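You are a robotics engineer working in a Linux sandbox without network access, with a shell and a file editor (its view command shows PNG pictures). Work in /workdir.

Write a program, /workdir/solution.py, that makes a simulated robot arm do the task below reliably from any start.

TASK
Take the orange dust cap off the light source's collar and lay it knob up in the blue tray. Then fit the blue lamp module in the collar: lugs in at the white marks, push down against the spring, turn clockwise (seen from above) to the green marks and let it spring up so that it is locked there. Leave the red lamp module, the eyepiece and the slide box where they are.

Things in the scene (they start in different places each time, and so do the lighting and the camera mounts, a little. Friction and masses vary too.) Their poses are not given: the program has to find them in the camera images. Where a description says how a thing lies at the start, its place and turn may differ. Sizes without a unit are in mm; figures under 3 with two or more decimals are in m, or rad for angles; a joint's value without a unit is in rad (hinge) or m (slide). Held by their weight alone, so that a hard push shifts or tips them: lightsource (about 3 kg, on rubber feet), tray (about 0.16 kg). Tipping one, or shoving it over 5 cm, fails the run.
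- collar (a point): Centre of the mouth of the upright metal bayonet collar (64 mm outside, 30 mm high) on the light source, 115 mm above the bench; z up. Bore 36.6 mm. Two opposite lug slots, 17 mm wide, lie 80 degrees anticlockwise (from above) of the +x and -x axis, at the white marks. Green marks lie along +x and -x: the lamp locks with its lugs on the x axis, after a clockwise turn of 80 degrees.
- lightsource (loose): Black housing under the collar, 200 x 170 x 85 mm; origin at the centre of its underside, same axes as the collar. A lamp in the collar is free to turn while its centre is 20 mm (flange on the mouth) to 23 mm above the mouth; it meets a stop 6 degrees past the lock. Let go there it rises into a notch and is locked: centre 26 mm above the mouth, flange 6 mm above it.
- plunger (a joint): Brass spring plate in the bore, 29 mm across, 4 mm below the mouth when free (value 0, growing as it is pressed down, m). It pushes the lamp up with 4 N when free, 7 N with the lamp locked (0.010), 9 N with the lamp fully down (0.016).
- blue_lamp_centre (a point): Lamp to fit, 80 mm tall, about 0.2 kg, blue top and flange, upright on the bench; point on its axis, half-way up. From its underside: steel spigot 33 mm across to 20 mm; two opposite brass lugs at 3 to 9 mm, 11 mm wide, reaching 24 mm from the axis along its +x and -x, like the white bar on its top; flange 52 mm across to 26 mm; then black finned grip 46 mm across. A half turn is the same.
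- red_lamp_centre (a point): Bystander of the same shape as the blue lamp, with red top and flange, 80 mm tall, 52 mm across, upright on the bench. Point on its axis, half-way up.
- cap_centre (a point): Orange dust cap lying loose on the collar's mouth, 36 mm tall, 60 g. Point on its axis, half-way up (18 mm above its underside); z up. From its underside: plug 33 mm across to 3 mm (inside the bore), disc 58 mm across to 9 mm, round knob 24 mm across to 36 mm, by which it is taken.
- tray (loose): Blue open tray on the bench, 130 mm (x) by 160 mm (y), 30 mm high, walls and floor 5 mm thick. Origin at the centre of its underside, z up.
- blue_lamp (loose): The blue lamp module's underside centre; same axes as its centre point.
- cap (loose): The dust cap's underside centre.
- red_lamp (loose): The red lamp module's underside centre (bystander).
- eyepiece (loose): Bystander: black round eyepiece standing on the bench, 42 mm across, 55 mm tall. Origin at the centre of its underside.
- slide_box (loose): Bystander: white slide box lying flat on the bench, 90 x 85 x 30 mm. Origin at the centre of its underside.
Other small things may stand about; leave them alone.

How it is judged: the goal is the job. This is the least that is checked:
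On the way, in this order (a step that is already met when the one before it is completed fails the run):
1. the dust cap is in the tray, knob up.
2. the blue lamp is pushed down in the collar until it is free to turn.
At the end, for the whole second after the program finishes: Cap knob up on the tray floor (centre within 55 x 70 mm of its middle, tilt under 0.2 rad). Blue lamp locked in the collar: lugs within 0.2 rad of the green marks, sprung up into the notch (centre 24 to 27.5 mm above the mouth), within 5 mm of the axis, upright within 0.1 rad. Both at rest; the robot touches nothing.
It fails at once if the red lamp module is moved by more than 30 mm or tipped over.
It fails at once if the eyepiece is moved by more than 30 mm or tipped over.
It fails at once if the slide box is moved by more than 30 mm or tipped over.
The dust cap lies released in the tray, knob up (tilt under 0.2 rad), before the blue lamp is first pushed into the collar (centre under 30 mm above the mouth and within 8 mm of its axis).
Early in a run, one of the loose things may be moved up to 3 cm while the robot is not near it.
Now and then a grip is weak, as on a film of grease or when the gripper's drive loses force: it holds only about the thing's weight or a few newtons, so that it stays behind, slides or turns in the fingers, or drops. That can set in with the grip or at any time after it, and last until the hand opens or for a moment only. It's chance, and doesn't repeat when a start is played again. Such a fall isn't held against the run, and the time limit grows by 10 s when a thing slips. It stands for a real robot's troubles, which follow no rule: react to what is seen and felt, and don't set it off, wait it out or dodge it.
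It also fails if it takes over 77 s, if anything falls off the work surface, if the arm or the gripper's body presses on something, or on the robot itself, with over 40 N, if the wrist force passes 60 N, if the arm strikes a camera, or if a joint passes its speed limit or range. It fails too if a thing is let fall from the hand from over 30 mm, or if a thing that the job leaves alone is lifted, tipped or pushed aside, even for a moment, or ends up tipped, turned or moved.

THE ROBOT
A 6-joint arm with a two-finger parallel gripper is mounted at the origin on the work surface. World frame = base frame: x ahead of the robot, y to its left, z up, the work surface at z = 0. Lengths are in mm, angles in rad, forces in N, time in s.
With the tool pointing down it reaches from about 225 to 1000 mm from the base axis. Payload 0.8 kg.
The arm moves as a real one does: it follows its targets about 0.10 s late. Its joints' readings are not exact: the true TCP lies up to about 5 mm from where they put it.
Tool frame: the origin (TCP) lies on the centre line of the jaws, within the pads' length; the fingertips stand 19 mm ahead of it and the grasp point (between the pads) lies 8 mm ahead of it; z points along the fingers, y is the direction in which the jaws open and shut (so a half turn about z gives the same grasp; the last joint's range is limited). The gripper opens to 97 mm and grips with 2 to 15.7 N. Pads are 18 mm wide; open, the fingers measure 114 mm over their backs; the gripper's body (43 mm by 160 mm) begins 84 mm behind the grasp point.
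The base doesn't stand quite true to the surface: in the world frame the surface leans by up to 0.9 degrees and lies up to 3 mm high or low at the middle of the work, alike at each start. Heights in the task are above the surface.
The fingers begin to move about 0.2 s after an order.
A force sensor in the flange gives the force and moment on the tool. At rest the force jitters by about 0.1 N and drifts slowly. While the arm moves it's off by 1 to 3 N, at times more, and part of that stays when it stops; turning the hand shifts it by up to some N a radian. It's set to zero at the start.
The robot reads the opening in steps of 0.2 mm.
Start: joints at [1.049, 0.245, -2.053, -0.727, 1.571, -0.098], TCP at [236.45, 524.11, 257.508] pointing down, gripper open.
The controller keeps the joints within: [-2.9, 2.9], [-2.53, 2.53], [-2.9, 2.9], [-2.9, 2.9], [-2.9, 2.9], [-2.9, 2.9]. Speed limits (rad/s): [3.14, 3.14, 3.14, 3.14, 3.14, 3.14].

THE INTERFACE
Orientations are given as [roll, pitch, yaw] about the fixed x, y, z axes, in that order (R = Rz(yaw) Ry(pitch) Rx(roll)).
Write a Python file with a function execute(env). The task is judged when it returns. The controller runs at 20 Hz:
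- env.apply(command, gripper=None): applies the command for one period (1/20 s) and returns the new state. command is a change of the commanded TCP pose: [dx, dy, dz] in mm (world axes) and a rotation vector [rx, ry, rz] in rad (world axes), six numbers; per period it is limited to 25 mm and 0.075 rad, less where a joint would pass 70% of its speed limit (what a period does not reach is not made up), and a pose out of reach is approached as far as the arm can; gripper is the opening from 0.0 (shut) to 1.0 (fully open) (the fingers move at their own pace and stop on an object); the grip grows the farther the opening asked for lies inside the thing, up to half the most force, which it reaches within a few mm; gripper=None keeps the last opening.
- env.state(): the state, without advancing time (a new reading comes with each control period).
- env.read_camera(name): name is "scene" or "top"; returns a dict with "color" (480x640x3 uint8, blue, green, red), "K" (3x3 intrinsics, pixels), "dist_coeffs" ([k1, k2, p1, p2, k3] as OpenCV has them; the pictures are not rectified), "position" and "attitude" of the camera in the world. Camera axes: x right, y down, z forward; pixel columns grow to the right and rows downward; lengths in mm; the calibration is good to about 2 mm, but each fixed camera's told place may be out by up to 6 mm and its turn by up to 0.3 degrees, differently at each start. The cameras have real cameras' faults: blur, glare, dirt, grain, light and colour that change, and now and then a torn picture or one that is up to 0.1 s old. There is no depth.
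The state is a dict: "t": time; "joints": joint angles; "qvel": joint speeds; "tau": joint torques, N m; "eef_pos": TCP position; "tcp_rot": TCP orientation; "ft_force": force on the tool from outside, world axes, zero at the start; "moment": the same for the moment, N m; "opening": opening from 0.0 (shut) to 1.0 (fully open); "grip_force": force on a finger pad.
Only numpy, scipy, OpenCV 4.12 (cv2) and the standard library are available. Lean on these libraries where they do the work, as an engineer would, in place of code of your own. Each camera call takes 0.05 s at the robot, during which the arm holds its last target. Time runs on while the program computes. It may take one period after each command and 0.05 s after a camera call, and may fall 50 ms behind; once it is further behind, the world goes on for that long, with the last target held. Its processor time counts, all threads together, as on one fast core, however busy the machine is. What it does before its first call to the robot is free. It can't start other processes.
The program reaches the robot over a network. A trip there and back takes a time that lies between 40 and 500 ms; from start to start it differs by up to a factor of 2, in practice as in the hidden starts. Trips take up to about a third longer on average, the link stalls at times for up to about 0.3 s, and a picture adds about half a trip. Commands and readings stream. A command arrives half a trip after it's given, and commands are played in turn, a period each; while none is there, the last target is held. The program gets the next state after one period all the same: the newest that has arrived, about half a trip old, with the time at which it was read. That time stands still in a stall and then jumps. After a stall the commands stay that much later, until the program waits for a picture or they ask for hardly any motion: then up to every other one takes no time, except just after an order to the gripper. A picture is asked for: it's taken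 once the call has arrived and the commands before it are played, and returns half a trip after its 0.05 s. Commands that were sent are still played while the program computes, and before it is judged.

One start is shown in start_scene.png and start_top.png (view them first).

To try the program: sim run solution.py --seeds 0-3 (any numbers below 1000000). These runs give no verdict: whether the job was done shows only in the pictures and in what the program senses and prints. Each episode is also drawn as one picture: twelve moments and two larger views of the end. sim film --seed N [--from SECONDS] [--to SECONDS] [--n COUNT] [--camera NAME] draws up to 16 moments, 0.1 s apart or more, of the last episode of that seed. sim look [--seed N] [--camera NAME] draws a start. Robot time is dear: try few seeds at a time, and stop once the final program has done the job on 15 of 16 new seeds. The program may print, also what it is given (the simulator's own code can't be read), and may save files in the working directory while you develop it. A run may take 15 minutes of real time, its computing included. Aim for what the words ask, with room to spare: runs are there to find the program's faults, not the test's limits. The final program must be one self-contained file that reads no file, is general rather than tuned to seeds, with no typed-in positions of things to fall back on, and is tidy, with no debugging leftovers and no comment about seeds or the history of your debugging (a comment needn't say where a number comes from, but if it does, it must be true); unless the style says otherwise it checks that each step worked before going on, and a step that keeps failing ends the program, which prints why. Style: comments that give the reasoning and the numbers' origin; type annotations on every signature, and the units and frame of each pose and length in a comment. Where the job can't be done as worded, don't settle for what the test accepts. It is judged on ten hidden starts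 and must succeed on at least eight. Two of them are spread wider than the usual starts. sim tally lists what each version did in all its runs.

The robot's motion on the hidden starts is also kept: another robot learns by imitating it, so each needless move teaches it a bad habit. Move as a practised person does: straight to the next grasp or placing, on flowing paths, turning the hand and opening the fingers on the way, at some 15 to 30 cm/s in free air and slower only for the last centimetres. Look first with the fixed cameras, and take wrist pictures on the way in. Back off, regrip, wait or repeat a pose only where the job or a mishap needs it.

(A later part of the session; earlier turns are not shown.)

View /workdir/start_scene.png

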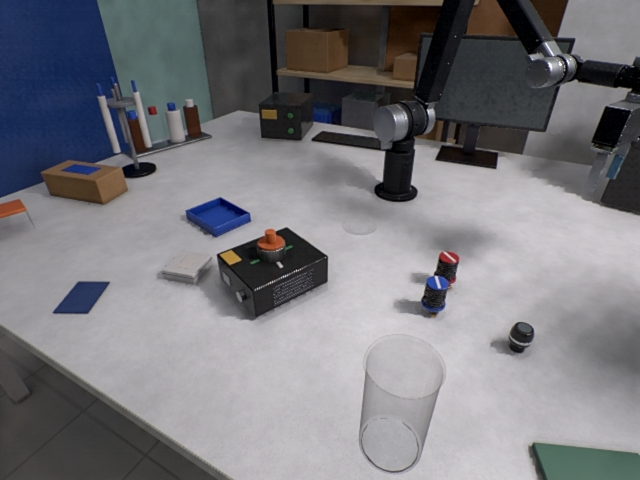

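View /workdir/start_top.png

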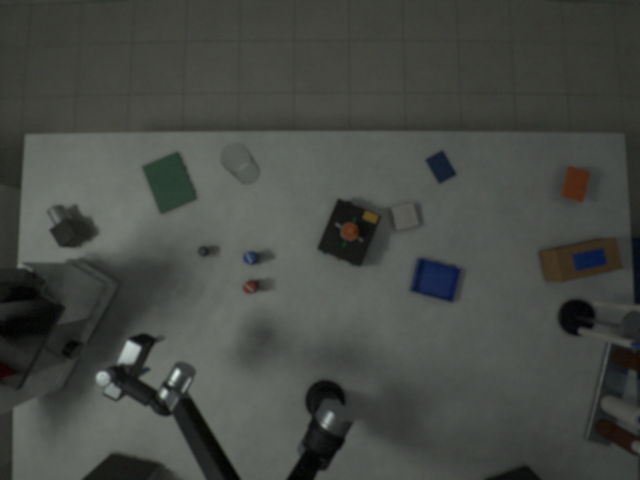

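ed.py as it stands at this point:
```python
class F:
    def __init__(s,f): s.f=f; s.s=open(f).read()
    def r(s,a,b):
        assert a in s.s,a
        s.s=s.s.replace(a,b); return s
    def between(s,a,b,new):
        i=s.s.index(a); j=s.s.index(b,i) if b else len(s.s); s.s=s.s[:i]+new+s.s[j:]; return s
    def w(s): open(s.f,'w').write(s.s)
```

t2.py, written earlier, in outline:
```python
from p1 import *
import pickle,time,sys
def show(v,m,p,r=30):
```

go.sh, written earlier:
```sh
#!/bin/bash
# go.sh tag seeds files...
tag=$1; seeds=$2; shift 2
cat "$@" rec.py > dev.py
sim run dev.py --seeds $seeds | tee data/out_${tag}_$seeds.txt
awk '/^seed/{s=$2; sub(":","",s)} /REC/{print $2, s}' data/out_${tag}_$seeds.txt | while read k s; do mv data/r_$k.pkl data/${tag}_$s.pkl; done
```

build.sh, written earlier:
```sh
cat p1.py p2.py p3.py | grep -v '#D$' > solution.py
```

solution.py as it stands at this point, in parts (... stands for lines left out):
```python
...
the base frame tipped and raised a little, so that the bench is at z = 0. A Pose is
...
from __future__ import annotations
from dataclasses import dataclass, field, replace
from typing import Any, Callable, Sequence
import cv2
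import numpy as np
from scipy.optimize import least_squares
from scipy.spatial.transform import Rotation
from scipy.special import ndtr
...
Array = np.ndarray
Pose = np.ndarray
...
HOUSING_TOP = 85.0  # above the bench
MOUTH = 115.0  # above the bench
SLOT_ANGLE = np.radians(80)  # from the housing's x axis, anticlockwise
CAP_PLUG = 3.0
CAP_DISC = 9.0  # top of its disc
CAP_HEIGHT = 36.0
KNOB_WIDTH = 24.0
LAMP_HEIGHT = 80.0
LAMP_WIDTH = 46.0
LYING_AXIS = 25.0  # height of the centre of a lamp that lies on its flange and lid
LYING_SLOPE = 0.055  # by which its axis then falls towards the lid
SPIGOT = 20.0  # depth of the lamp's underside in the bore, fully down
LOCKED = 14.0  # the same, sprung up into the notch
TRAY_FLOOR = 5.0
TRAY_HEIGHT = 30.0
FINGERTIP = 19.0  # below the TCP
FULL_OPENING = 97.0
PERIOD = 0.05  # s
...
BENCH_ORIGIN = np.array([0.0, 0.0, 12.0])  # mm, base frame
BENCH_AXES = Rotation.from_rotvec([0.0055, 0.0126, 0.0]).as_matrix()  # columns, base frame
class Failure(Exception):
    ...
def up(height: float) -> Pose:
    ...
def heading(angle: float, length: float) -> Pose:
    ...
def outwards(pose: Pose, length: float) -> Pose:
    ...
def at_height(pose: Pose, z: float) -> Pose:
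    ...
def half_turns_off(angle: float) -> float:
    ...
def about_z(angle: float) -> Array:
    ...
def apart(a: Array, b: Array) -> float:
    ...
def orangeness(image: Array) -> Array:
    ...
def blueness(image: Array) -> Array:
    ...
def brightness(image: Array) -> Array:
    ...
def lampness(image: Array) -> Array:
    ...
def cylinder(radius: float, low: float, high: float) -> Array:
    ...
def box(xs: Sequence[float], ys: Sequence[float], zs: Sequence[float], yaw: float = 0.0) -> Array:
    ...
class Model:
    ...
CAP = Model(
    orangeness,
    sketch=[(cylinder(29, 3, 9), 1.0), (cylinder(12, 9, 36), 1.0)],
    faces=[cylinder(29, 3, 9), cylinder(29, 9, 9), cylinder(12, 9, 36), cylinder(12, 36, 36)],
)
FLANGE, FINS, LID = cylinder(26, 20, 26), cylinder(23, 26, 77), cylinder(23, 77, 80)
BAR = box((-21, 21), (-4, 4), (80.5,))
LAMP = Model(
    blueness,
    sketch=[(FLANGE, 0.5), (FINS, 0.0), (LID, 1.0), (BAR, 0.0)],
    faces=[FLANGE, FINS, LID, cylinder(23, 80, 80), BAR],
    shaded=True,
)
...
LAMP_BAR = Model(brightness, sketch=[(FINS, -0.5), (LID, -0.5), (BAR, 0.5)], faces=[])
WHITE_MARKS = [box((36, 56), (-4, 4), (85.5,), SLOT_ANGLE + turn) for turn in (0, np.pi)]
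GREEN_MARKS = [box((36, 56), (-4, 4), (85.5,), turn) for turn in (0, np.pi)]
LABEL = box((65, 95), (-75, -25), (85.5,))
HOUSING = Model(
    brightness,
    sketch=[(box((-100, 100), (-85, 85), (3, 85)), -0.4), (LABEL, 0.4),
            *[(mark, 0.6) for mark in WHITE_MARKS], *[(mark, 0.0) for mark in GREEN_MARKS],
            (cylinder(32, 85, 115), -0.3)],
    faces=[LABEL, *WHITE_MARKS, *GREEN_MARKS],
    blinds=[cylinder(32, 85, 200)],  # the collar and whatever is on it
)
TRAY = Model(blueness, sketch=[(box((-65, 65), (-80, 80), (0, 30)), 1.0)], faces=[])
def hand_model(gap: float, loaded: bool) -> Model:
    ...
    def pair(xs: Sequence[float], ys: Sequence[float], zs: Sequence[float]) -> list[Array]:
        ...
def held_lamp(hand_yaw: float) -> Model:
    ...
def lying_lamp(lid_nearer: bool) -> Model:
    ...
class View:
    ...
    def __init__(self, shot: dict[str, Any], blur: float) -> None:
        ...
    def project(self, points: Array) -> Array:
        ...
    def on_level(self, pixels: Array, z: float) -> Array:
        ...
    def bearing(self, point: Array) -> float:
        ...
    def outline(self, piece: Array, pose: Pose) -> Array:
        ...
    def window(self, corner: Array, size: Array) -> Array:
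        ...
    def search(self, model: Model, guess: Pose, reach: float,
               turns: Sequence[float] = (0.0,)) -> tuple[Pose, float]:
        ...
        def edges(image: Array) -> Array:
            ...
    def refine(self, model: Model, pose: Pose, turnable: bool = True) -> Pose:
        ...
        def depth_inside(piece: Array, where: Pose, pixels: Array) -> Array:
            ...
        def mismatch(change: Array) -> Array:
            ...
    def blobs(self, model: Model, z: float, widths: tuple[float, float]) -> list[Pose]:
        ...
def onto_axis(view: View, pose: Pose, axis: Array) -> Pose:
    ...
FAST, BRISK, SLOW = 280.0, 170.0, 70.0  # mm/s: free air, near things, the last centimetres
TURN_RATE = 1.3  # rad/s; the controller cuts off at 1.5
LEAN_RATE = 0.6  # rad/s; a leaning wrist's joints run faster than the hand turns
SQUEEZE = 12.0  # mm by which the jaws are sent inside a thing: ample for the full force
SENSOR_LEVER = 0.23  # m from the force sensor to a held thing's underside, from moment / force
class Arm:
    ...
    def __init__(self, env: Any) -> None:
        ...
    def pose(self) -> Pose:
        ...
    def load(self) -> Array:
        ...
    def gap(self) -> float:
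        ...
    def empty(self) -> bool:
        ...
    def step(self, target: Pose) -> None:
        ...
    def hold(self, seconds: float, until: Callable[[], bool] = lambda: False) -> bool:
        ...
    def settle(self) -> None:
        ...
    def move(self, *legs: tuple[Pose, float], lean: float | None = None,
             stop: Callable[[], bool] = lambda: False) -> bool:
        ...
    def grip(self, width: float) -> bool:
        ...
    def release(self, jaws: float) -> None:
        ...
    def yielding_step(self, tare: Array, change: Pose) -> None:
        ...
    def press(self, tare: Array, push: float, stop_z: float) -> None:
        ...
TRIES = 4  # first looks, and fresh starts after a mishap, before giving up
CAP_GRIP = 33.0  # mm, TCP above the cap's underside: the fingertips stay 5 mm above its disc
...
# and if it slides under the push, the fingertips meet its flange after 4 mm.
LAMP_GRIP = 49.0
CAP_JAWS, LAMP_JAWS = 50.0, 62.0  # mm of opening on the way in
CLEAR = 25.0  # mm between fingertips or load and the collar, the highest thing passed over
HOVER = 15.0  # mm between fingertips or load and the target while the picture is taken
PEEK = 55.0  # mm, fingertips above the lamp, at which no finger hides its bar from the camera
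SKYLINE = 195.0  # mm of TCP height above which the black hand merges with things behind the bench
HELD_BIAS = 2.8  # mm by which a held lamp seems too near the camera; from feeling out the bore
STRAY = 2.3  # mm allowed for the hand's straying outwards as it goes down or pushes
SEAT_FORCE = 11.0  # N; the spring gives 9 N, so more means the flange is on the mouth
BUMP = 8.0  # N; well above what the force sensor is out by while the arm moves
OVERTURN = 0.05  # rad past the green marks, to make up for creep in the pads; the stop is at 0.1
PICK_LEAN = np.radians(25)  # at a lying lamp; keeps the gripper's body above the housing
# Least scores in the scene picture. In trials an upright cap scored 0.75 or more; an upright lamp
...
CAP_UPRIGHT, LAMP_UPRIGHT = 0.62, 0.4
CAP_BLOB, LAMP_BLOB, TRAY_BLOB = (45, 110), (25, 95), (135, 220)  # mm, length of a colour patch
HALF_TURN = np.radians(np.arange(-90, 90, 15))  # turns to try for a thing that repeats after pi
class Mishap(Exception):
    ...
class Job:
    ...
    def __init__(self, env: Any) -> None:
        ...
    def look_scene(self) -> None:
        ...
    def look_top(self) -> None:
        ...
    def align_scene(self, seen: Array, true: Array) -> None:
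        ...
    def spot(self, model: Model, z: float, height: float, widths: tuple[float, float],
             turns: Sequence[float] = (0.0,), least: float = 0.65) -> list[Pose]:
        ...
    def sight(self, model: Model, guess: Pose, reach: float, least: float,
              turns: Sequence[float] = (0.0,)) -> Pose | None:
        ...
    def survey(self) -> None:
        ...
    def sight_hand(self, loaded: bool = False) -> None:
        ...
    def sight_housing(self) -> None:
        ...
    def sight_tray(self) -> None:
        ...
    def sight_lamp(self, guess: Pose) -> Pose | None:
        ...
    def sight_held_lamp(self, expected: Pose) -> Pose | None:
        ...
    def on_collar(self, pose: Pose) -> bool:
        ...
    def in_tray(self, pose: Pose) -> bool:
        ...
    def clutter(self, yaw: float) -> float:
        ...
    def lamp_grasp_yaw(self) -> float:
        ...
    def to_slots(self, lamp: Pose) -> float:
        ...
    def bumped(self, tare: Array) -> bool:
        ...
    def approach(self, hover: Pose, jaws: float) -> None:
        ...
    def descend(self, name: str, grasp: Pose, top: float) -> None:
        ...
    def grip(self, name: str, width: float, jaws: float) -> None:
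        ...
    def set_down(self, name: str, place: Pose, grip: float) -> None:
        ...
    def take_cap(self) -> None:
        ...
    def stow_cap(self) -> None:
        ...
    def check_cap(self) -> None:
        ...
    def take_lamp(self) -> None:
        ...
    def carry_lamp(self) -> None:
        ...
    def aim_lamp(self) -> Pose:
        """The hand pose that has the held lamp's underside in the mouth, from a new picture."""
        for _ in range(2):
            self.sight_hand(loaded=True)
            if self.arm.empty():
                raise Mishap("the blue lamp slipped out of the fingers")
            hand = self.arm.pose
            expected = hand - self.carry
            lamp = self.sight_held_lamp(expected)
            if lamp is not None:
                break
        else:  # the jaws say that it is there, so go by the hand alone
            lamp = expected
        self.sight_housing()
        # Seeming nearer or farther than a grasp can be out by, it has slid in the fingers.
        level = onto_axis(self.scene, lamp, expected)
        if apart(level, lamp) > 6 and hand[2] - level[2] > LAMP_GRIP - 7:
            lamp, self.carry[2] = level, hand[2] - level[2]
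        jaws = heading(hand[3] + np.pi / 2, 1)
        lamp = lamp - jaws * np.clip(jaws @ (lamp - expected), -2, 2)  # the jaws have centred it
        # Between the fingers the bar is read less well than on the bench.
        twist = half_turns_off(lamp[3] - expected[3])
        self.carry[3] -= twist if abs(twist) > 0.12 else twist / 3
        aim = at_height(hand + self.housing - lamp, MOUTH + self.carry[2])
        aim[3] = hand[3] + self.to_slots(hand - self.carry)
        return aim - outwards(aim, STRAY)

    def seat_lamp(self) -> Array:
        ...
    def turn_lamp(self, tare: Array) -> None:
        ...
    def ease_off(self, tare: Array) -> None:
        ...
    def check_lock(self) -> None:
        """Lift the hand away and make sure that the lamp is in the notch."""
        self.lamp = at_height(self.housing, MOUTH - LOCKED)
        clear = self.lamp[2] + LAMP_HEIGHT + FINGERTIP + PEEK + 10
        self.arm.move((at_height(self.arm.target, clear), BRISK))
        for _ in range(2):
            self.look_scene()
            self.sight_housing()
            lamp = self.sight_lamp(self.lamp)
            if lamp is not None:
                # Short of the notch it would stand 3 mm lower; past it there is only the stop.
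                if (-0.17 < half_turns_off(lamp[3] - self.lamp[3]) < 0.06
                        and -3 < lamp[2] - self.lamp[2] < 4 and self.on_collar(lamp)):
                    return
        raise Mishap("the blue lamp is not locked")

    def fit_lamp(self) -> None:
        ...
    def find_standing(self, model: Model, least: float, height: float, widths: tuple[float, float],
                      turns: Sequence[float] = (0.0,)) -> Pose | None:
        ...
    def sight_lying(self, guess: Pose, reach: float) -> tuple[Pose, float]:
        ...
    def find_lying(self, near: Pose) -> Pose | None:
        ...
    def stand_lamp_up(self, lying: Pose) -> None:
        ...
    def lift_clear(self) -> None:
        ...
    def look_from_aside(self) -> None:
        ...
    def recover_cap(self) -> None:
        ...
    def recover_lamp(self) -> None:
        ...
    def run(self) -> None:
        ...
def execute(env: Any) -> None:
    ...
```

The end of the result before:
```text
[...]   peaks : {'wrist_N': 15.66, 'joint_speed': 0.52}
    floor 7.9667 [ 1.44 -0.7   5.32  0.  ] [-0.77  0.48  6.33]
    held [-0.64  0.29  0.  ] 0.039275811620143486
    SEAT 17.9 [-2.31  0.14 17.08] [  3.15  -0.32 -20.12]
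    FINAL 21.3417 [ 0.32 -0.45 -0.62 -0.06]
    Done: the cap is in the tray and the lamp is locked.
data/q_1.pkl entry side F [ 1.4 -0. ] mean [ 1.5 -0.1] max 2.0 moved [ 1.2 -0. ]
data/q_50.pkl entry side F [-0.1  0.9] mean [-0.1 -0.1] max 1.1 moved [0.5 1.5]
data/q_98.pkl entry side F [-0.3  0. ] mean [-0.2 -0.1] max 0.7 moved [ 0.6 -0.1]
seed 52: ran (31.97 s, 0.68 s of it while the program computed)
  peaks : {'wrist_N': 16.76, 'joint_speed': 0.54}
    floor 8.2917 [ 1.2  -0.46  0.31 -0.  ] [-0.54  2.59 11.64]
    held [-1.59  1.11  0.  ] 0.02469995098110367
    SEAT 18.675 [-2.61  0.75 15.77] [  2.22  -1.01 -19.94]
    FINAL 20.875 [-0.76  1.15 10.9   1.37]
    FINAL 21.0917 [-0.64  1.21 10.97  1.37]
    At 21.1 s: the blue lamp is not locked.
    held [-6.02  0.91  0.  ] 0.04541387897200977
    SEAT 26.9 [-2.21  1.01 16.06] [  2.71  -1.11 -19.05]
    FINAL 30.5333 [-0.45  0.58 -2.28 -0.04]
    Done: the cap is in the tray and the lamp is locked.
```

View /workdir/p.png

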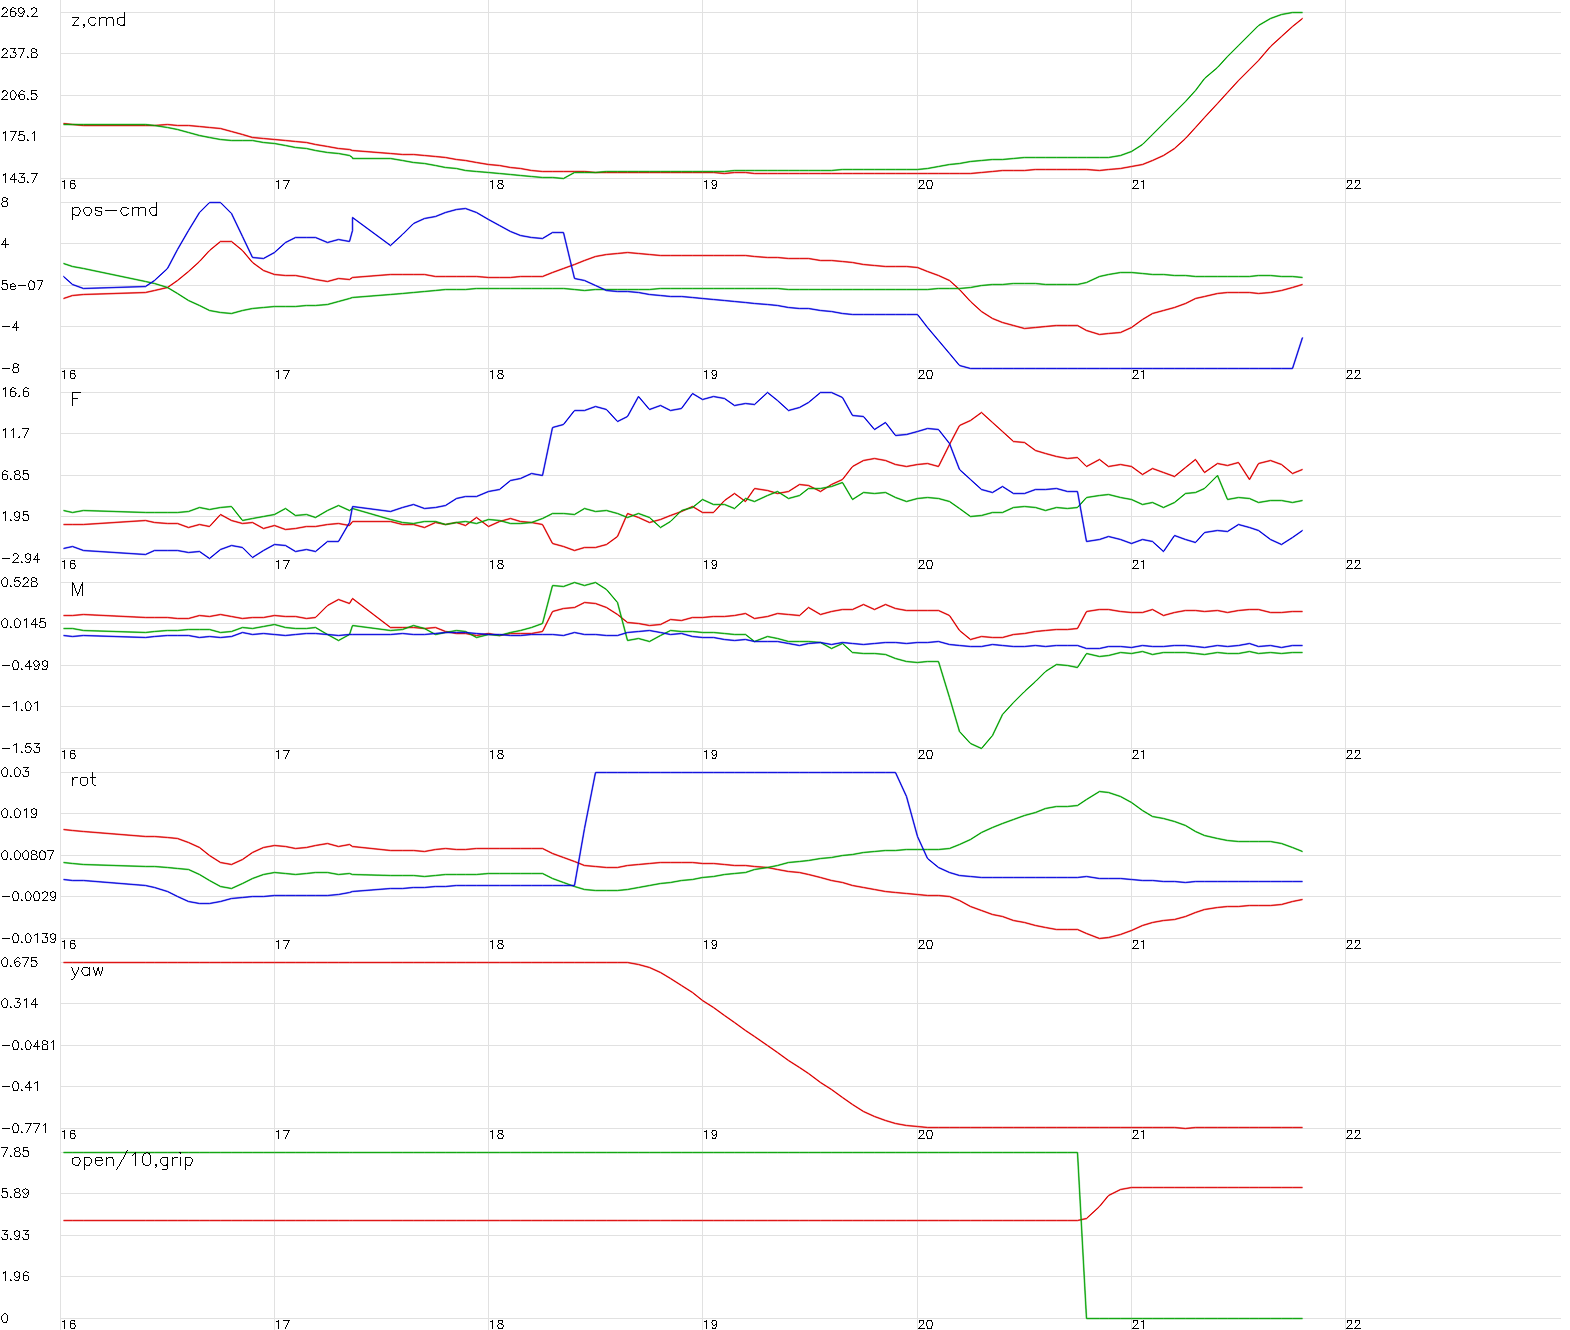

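```bash
cd /workdir; python3 - <<'E'
from ed import F
f=F('p3.py')
f.r("HELD_BIAS = 2.8","HELD_BIAS = 3.2")
f.between("            if lamp is not None:\n                print(\"FINAL\"",'        raise Mishap("the blue lamp is not locked")','''            if lamp is None or not self.on_collar(lamp):
                continue
            turn, rise = half_turns_off(lamp[3] - self.housing[3]), lamp[2] - self.lamp[2]
            # The turn is the sharper test: play in the bore blurs the height by some 2 mm.
            if -0.17 < turn < 0.06 and abs(rise) < 3.5:
                print(f"The lamp is seen {turn:+.2f} rad from the green marks "
                      f"and {rise:+.1f} mm from the locked height.")
                return
''').w()
E
bash build.sh; awk 'length>100{print FILENAME": "FNR}' solution.py; grep -n "print(" solution.py; python3 -m pyflakes solution.py 2>&1|head -3; sim run solution.py --seeds 2000-2007 | sed 's/(forces.*limit)//' | grep -v printed
```

```text
943:                print(f"The lamp is seen {turn:+.2f} rad from the green marks "
1104:                print(f"At {self.arm.state['t']:.1f} s: {mishap}.")
1112:        print("Done: the cap is in the tray and the lamp is locked.")
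1114:        print(f"Stopped: {failure}.")
seed 2000: ran (23.42 s, 0.31 s of it while the program computed)
  peaks : {'wrist_N': 16.54, 'joint_speed': 0.46}
    The lamp is seen -0.01 rad from the green marks and -1.0 mm from the locked height.
    Done: the cap is in the tray and the lamp is locked.
seed 2001: ran (22.94 s, 0.35 s of it while the program computed)
  peaks : {'wrist_N': 15.27, 'joint_speed': 0.42}
    The lamp is seen -0.06 rad from the green marks and -0.0 mm from the locked height.
    Done: the cap is in the tray and the lamp is locked.
seed 2002: ran (23.87 s, 0.34 s of it while the program computed)
  peaks : {'wrist_N': 16.77, 'joint_speed': 0.42}
    The lamp is seen -0.07 rad from the green marks and +0.3 mm from the locked height.
    Done: the cap is in the tray and the lamp is locked.
seed 2003: ran (22.65 s, 0.36 s of it while the program computed)
  peaks : {'wrist_N': 15.33, 'joint_speed': 0.41}
    The lamp is seen -0.06 rad from the green marks and -0.2 mm from the locked height.
    Done: the cap is in the tray and the lamp is locked.
seed 2004: ran (30.31 s, 0.39 s of it while the program computed)
  peaks : {'wrist_N': 18.63, 'joint_speed': 0.42}
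    The lamp is seen +0.05 rad from the green marks and -1.1 mm from the locked height.
    Done: the cap is in the tray and the lamp is locked.
seed 2005: ran (22.91 s, 0.19 s of it while the program computed)
  peaks : {'wrist_N': 15.2, 'joint_speed': 0.41}
    The lamp is seen -0.04 rad from the green marks and -0.0 mm from the locked height.
    Done: the cap is in the tray and the lamp is locked.
seed 2006: ran (23.97 s, 0.28 s of it while the program computed)
  peaks : {'wrist_N': 15.94, 'joint_speed': 0.41}
    The lamp is seen -0.03 rad from the green marks and -0.4 mm from the locked height.
    Done: the cap is in the tray and the lamp is locked.
seed 2007: ran (24.05 s, 0.34 s of it while the program computed)
  peaks : {'wrist_N': 15.64, 'joint_speed': 0.42}
    The lamp is seen -0.04 rad from the green marks and -1.0 mm from the locked height.
    Done: the cap is in the tray and the lamp is locked.
seed 2000 drawn, picture: /workdir/pics/film_66_2000.png
seed 2001 drawn, picture: /workdir/pics/film_66_2001.png
seed 2002 drawn, picture: /workdir/pics/film_66_2002.png
seed 2003 drawn, picture: /workdir/pics/film_66_2003.png
seed 2004 drawn, picture: /workdir/pics/film_66_2004.png
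seed 2005 drawn, picture: /workdir/pics/film_66_2005.png
seed 2006 drawn, picture: /workdir/pics/film_66_2006.png
seed 2007 drawn, picture: /workdir/pics/film_66_2007.png
8 run
```

View /workdir/pics/film_66_2004.png

```bash
cd /workdir; sim film --seed 2004 --from 15 --to 29 --n 16; python3 -c "
import cv2,glob,numpy as np
a=cv2.imread(glob.glob('pics/part_*2004.png')[0]);print(a.shape)
T=[a[r*225:(r+1)*225,c*300:(c+1)*300][50:150,110:230] for r in range(4) for c in range(4)]
cv2.imwrite('a.png',cv2.resize(np.vstack([np.hstack(T[i:i+4]) for i in range(0,16,4)]),None,fx=3,fy=3))"
```

View /workdir/a.png

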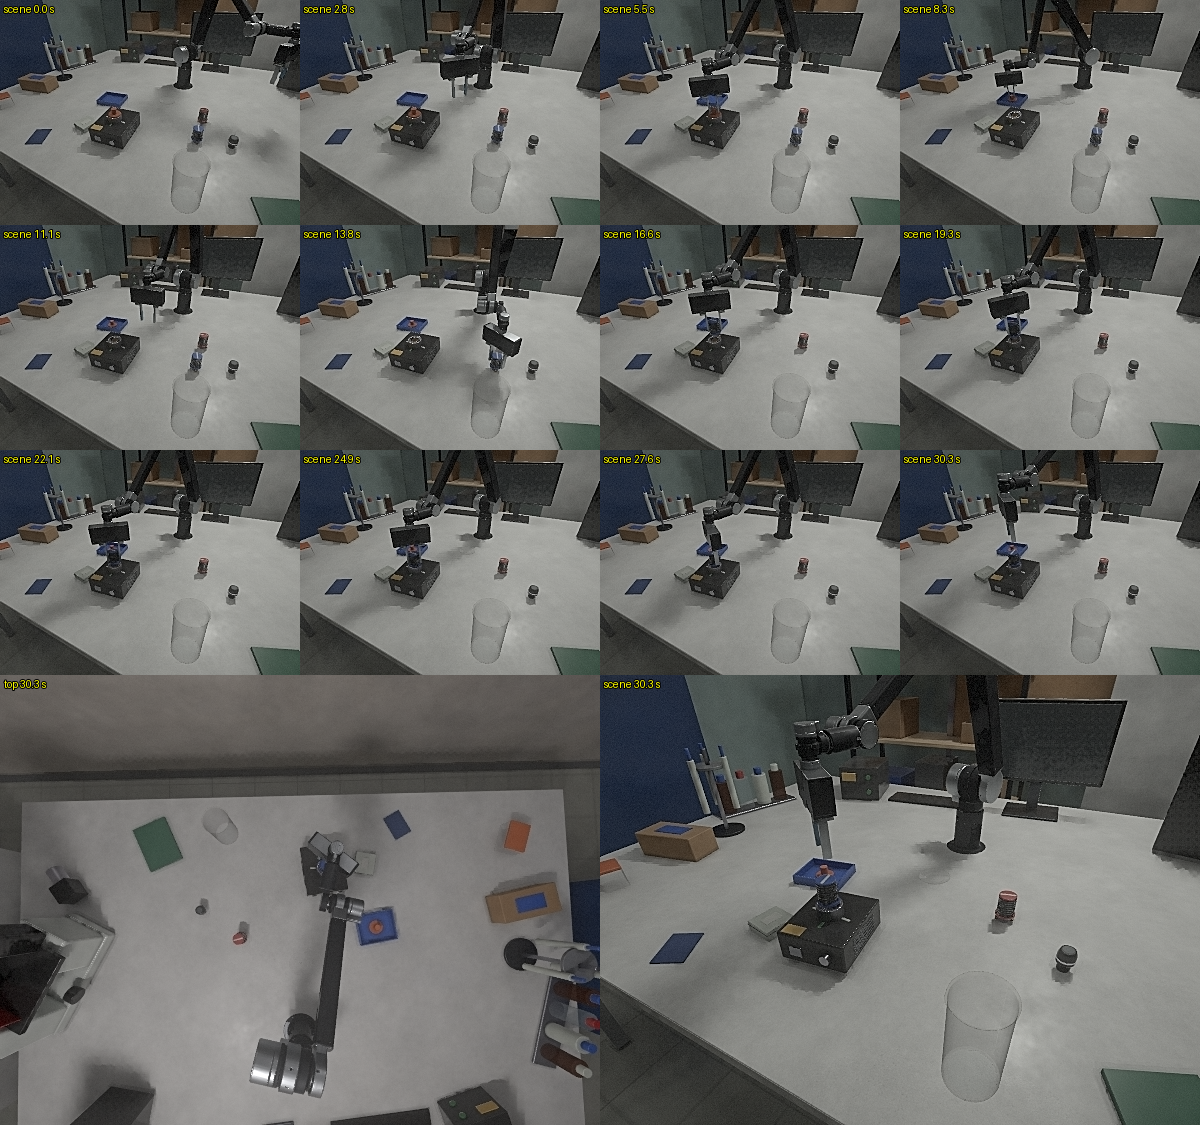

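```text
picture: /workdir/pics/part_2_2004.png
(900, 1200, 3)
```

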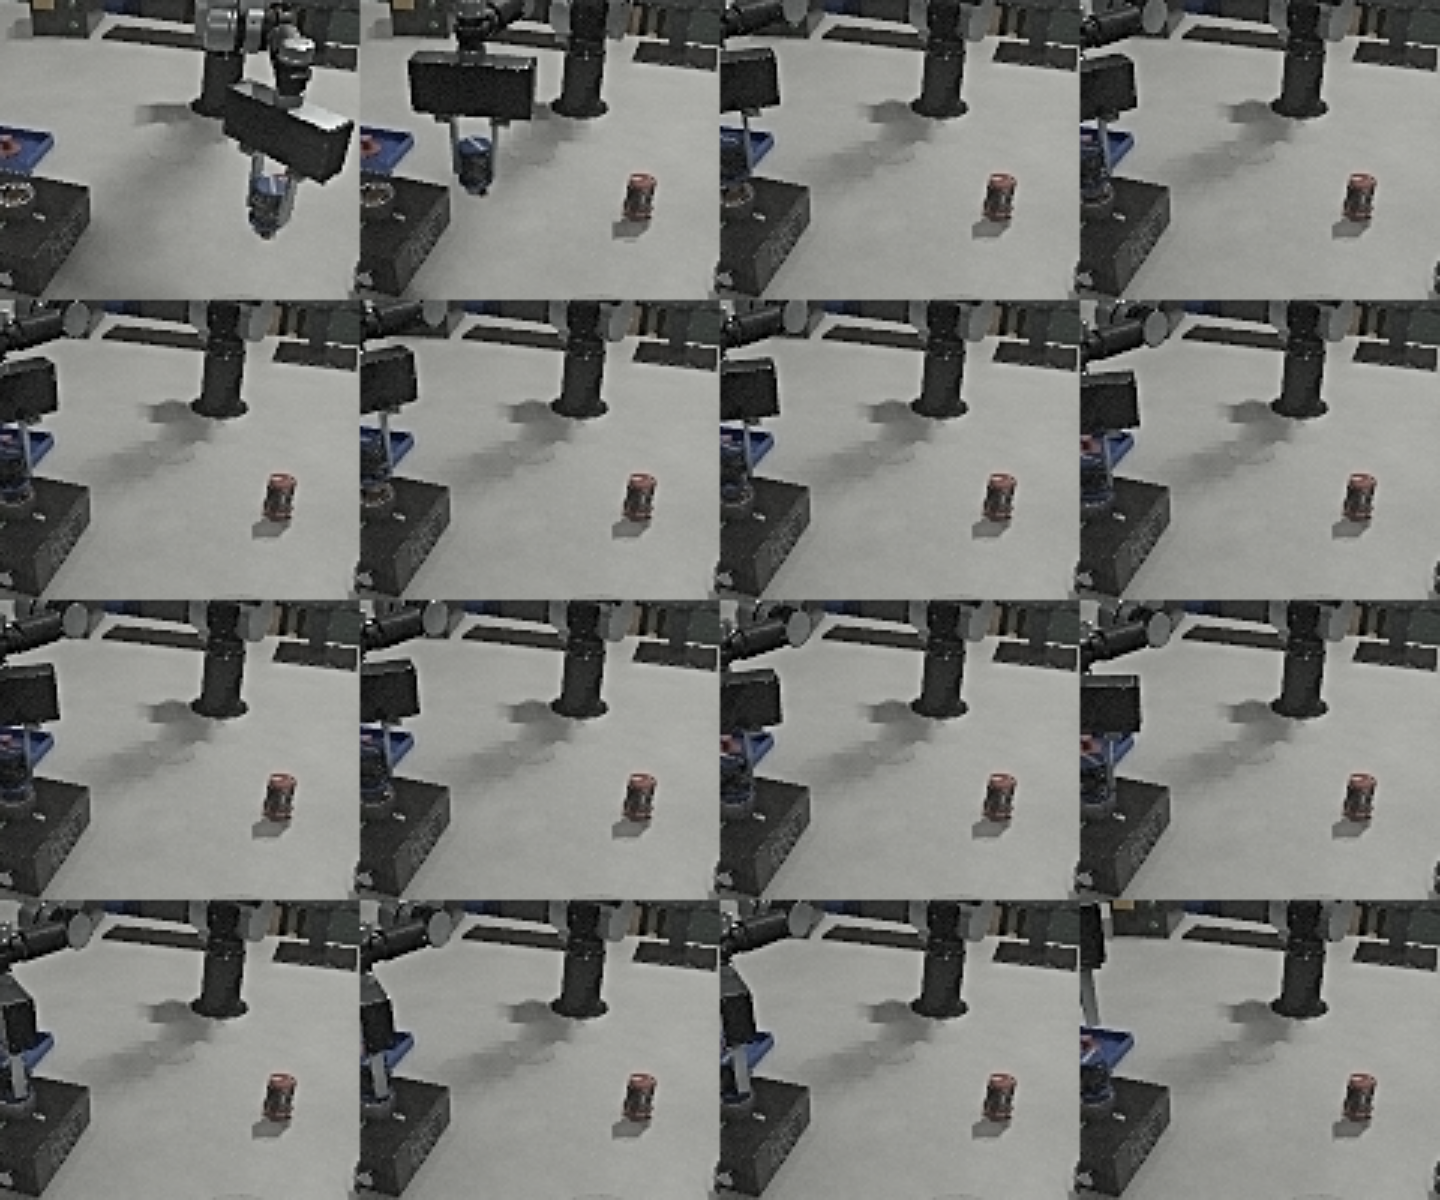

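```bash
cd /workdir; ./go.sh s 2004 p1.py p2.py p3.py f0.py | grep -E 'held|SEAT|aim|shift|lamp|hous'; cat > t17.py <<'E'
from t2 import *
import solution as N
I=pickle.load(open('data/s_2004.pkl','rb'))['im'];S=[i for i in I if i[0]=='scene']
class E:
    def state(s): return s.st
    def read_camera(s,n): return I[0][1] if n=='top' else s.c
e=E();e.st=I[0][2];e.c=S[0][1];j=N.Job(e);j.survey();j.arm.settle=lambda:0
for H in S[3:6]:
    e.st,e.c=H[2],H[1];j.sight_hand(True);j.sight_housing();g=j.arm.pose
    if H is S[3]: j.carry=np.array([0,0,49.8,g[3]-j.housing[3]-SLOT_ANGLE])
    ex=g-j.carry;m=held_lamp(j.carry[3]);v=j.scene
    for n,a in(('near',(m,ex,2)),('wide',(m,ex,35,N.HALF_TURN)),('bar',(LAMP_BAR,ex,2)),('barT',(LAMP_BAR,ex,2,N.HALF_TURN)),('barW',(LAMP_BAR,ex,35,N.HALF_TURN))):
        p,s=v.search(*a);print(n,p-ex,round(s,2))
    l=j.sight_held_lamp(ex);print(None if l is None else l-ex, v.refine(m,ex)-ex);show(v,m,v.refine(m,ex),30)
cv2.imwrite('a.png',np.hstack(ims))
E
python3 t17.py
```

View /workdir/a.png

```text
      sight housing 0.55
    shift 4.175 [-2.06 -3.25  4.57]
      sight housing 0.45
    housing [ 1.77 -3.49  0.   -0.  ]
    toplamp 0.94 [22.58 -4.17  0.    0.  ]
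    shift 12.3917 [-2.6   0.33  4.53]
    lamp [587.91 254.2    0.     3.47] [ 2.25  3.19  0.   -0.  ]
    shift 16.9083 [-0.94 -2.5   5.93]
      sight housing 0.46
    housing [-0.2  -0.65  0.    0.  ]
    held [-6.23  2.95  0.  ] 0.04482229914781399
    aim [ -1.85  -0.99 -18.95  -0.01]
    SEAT 18.7917 [-2.71  1.57 16.07] [  1.79  -1.87 -15.7 ]
    shift 19.575 [-1.04 -2.01  5.44]
    shift 19.7083 [-1.09 -2.05  5.56]
      sight housing 0.47
    housing [0.2  0.56 0.   0.  ]
    held [0. 0. 0.] 0.0
    aim [-2.28 -0.39  0.7  -0.06]
    SEAT 22.0583 [-0.91  2.77 11.26] [  1.    -0.92 -16.65]
      sight housing 0.48
    housing [ 0.1  -0.06  0.    0.  ]
    The lamp is seen -0.02 rad from the green marks and -0.9 mm from the locked height.
    Done: the cap is in the tray and the lamp is locked.
near [2.166 4.216 0.    0.   ] 0.21
wide [ 8.257  8.801  0.    -1.047] 0.43
bar [2.166 4.216 0.    0.   ] 0.23
barT [2.166 4.216 0.    0.524] 0.26
barW [ 7.351 10.674  0.     0.   ] 0.33
[1.972 6.476 0.    0.062] [-1.756  0.649  0.     0.051]
near [ 3.035  2.283 -0.     0.   ] 0.19
wide [5.114 6.468 0.    1.047] 0.39
bar [2.099 4.21  0.    0.   ] 0.25
barT [2.099 4.21  0.    0.   ] 0.25
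barW [5.114 6.468 0.    0.   ] 0.33
None [1.758 5.663 0.    0.014]
near [ 3.035  2.283 -0.     0.   ] 0.17
wide [ 4.182  8.386 -0.     1.047] 0.39
bar [2.099 4.21  0.    0.   ] 0.29
barT [2.099 4.21  0.    0.   ] 0.29
barW [ 4.182  8.386 -0.     0.   ] 0.35
None [ 1.769  5.217  0.    -0.006]
```

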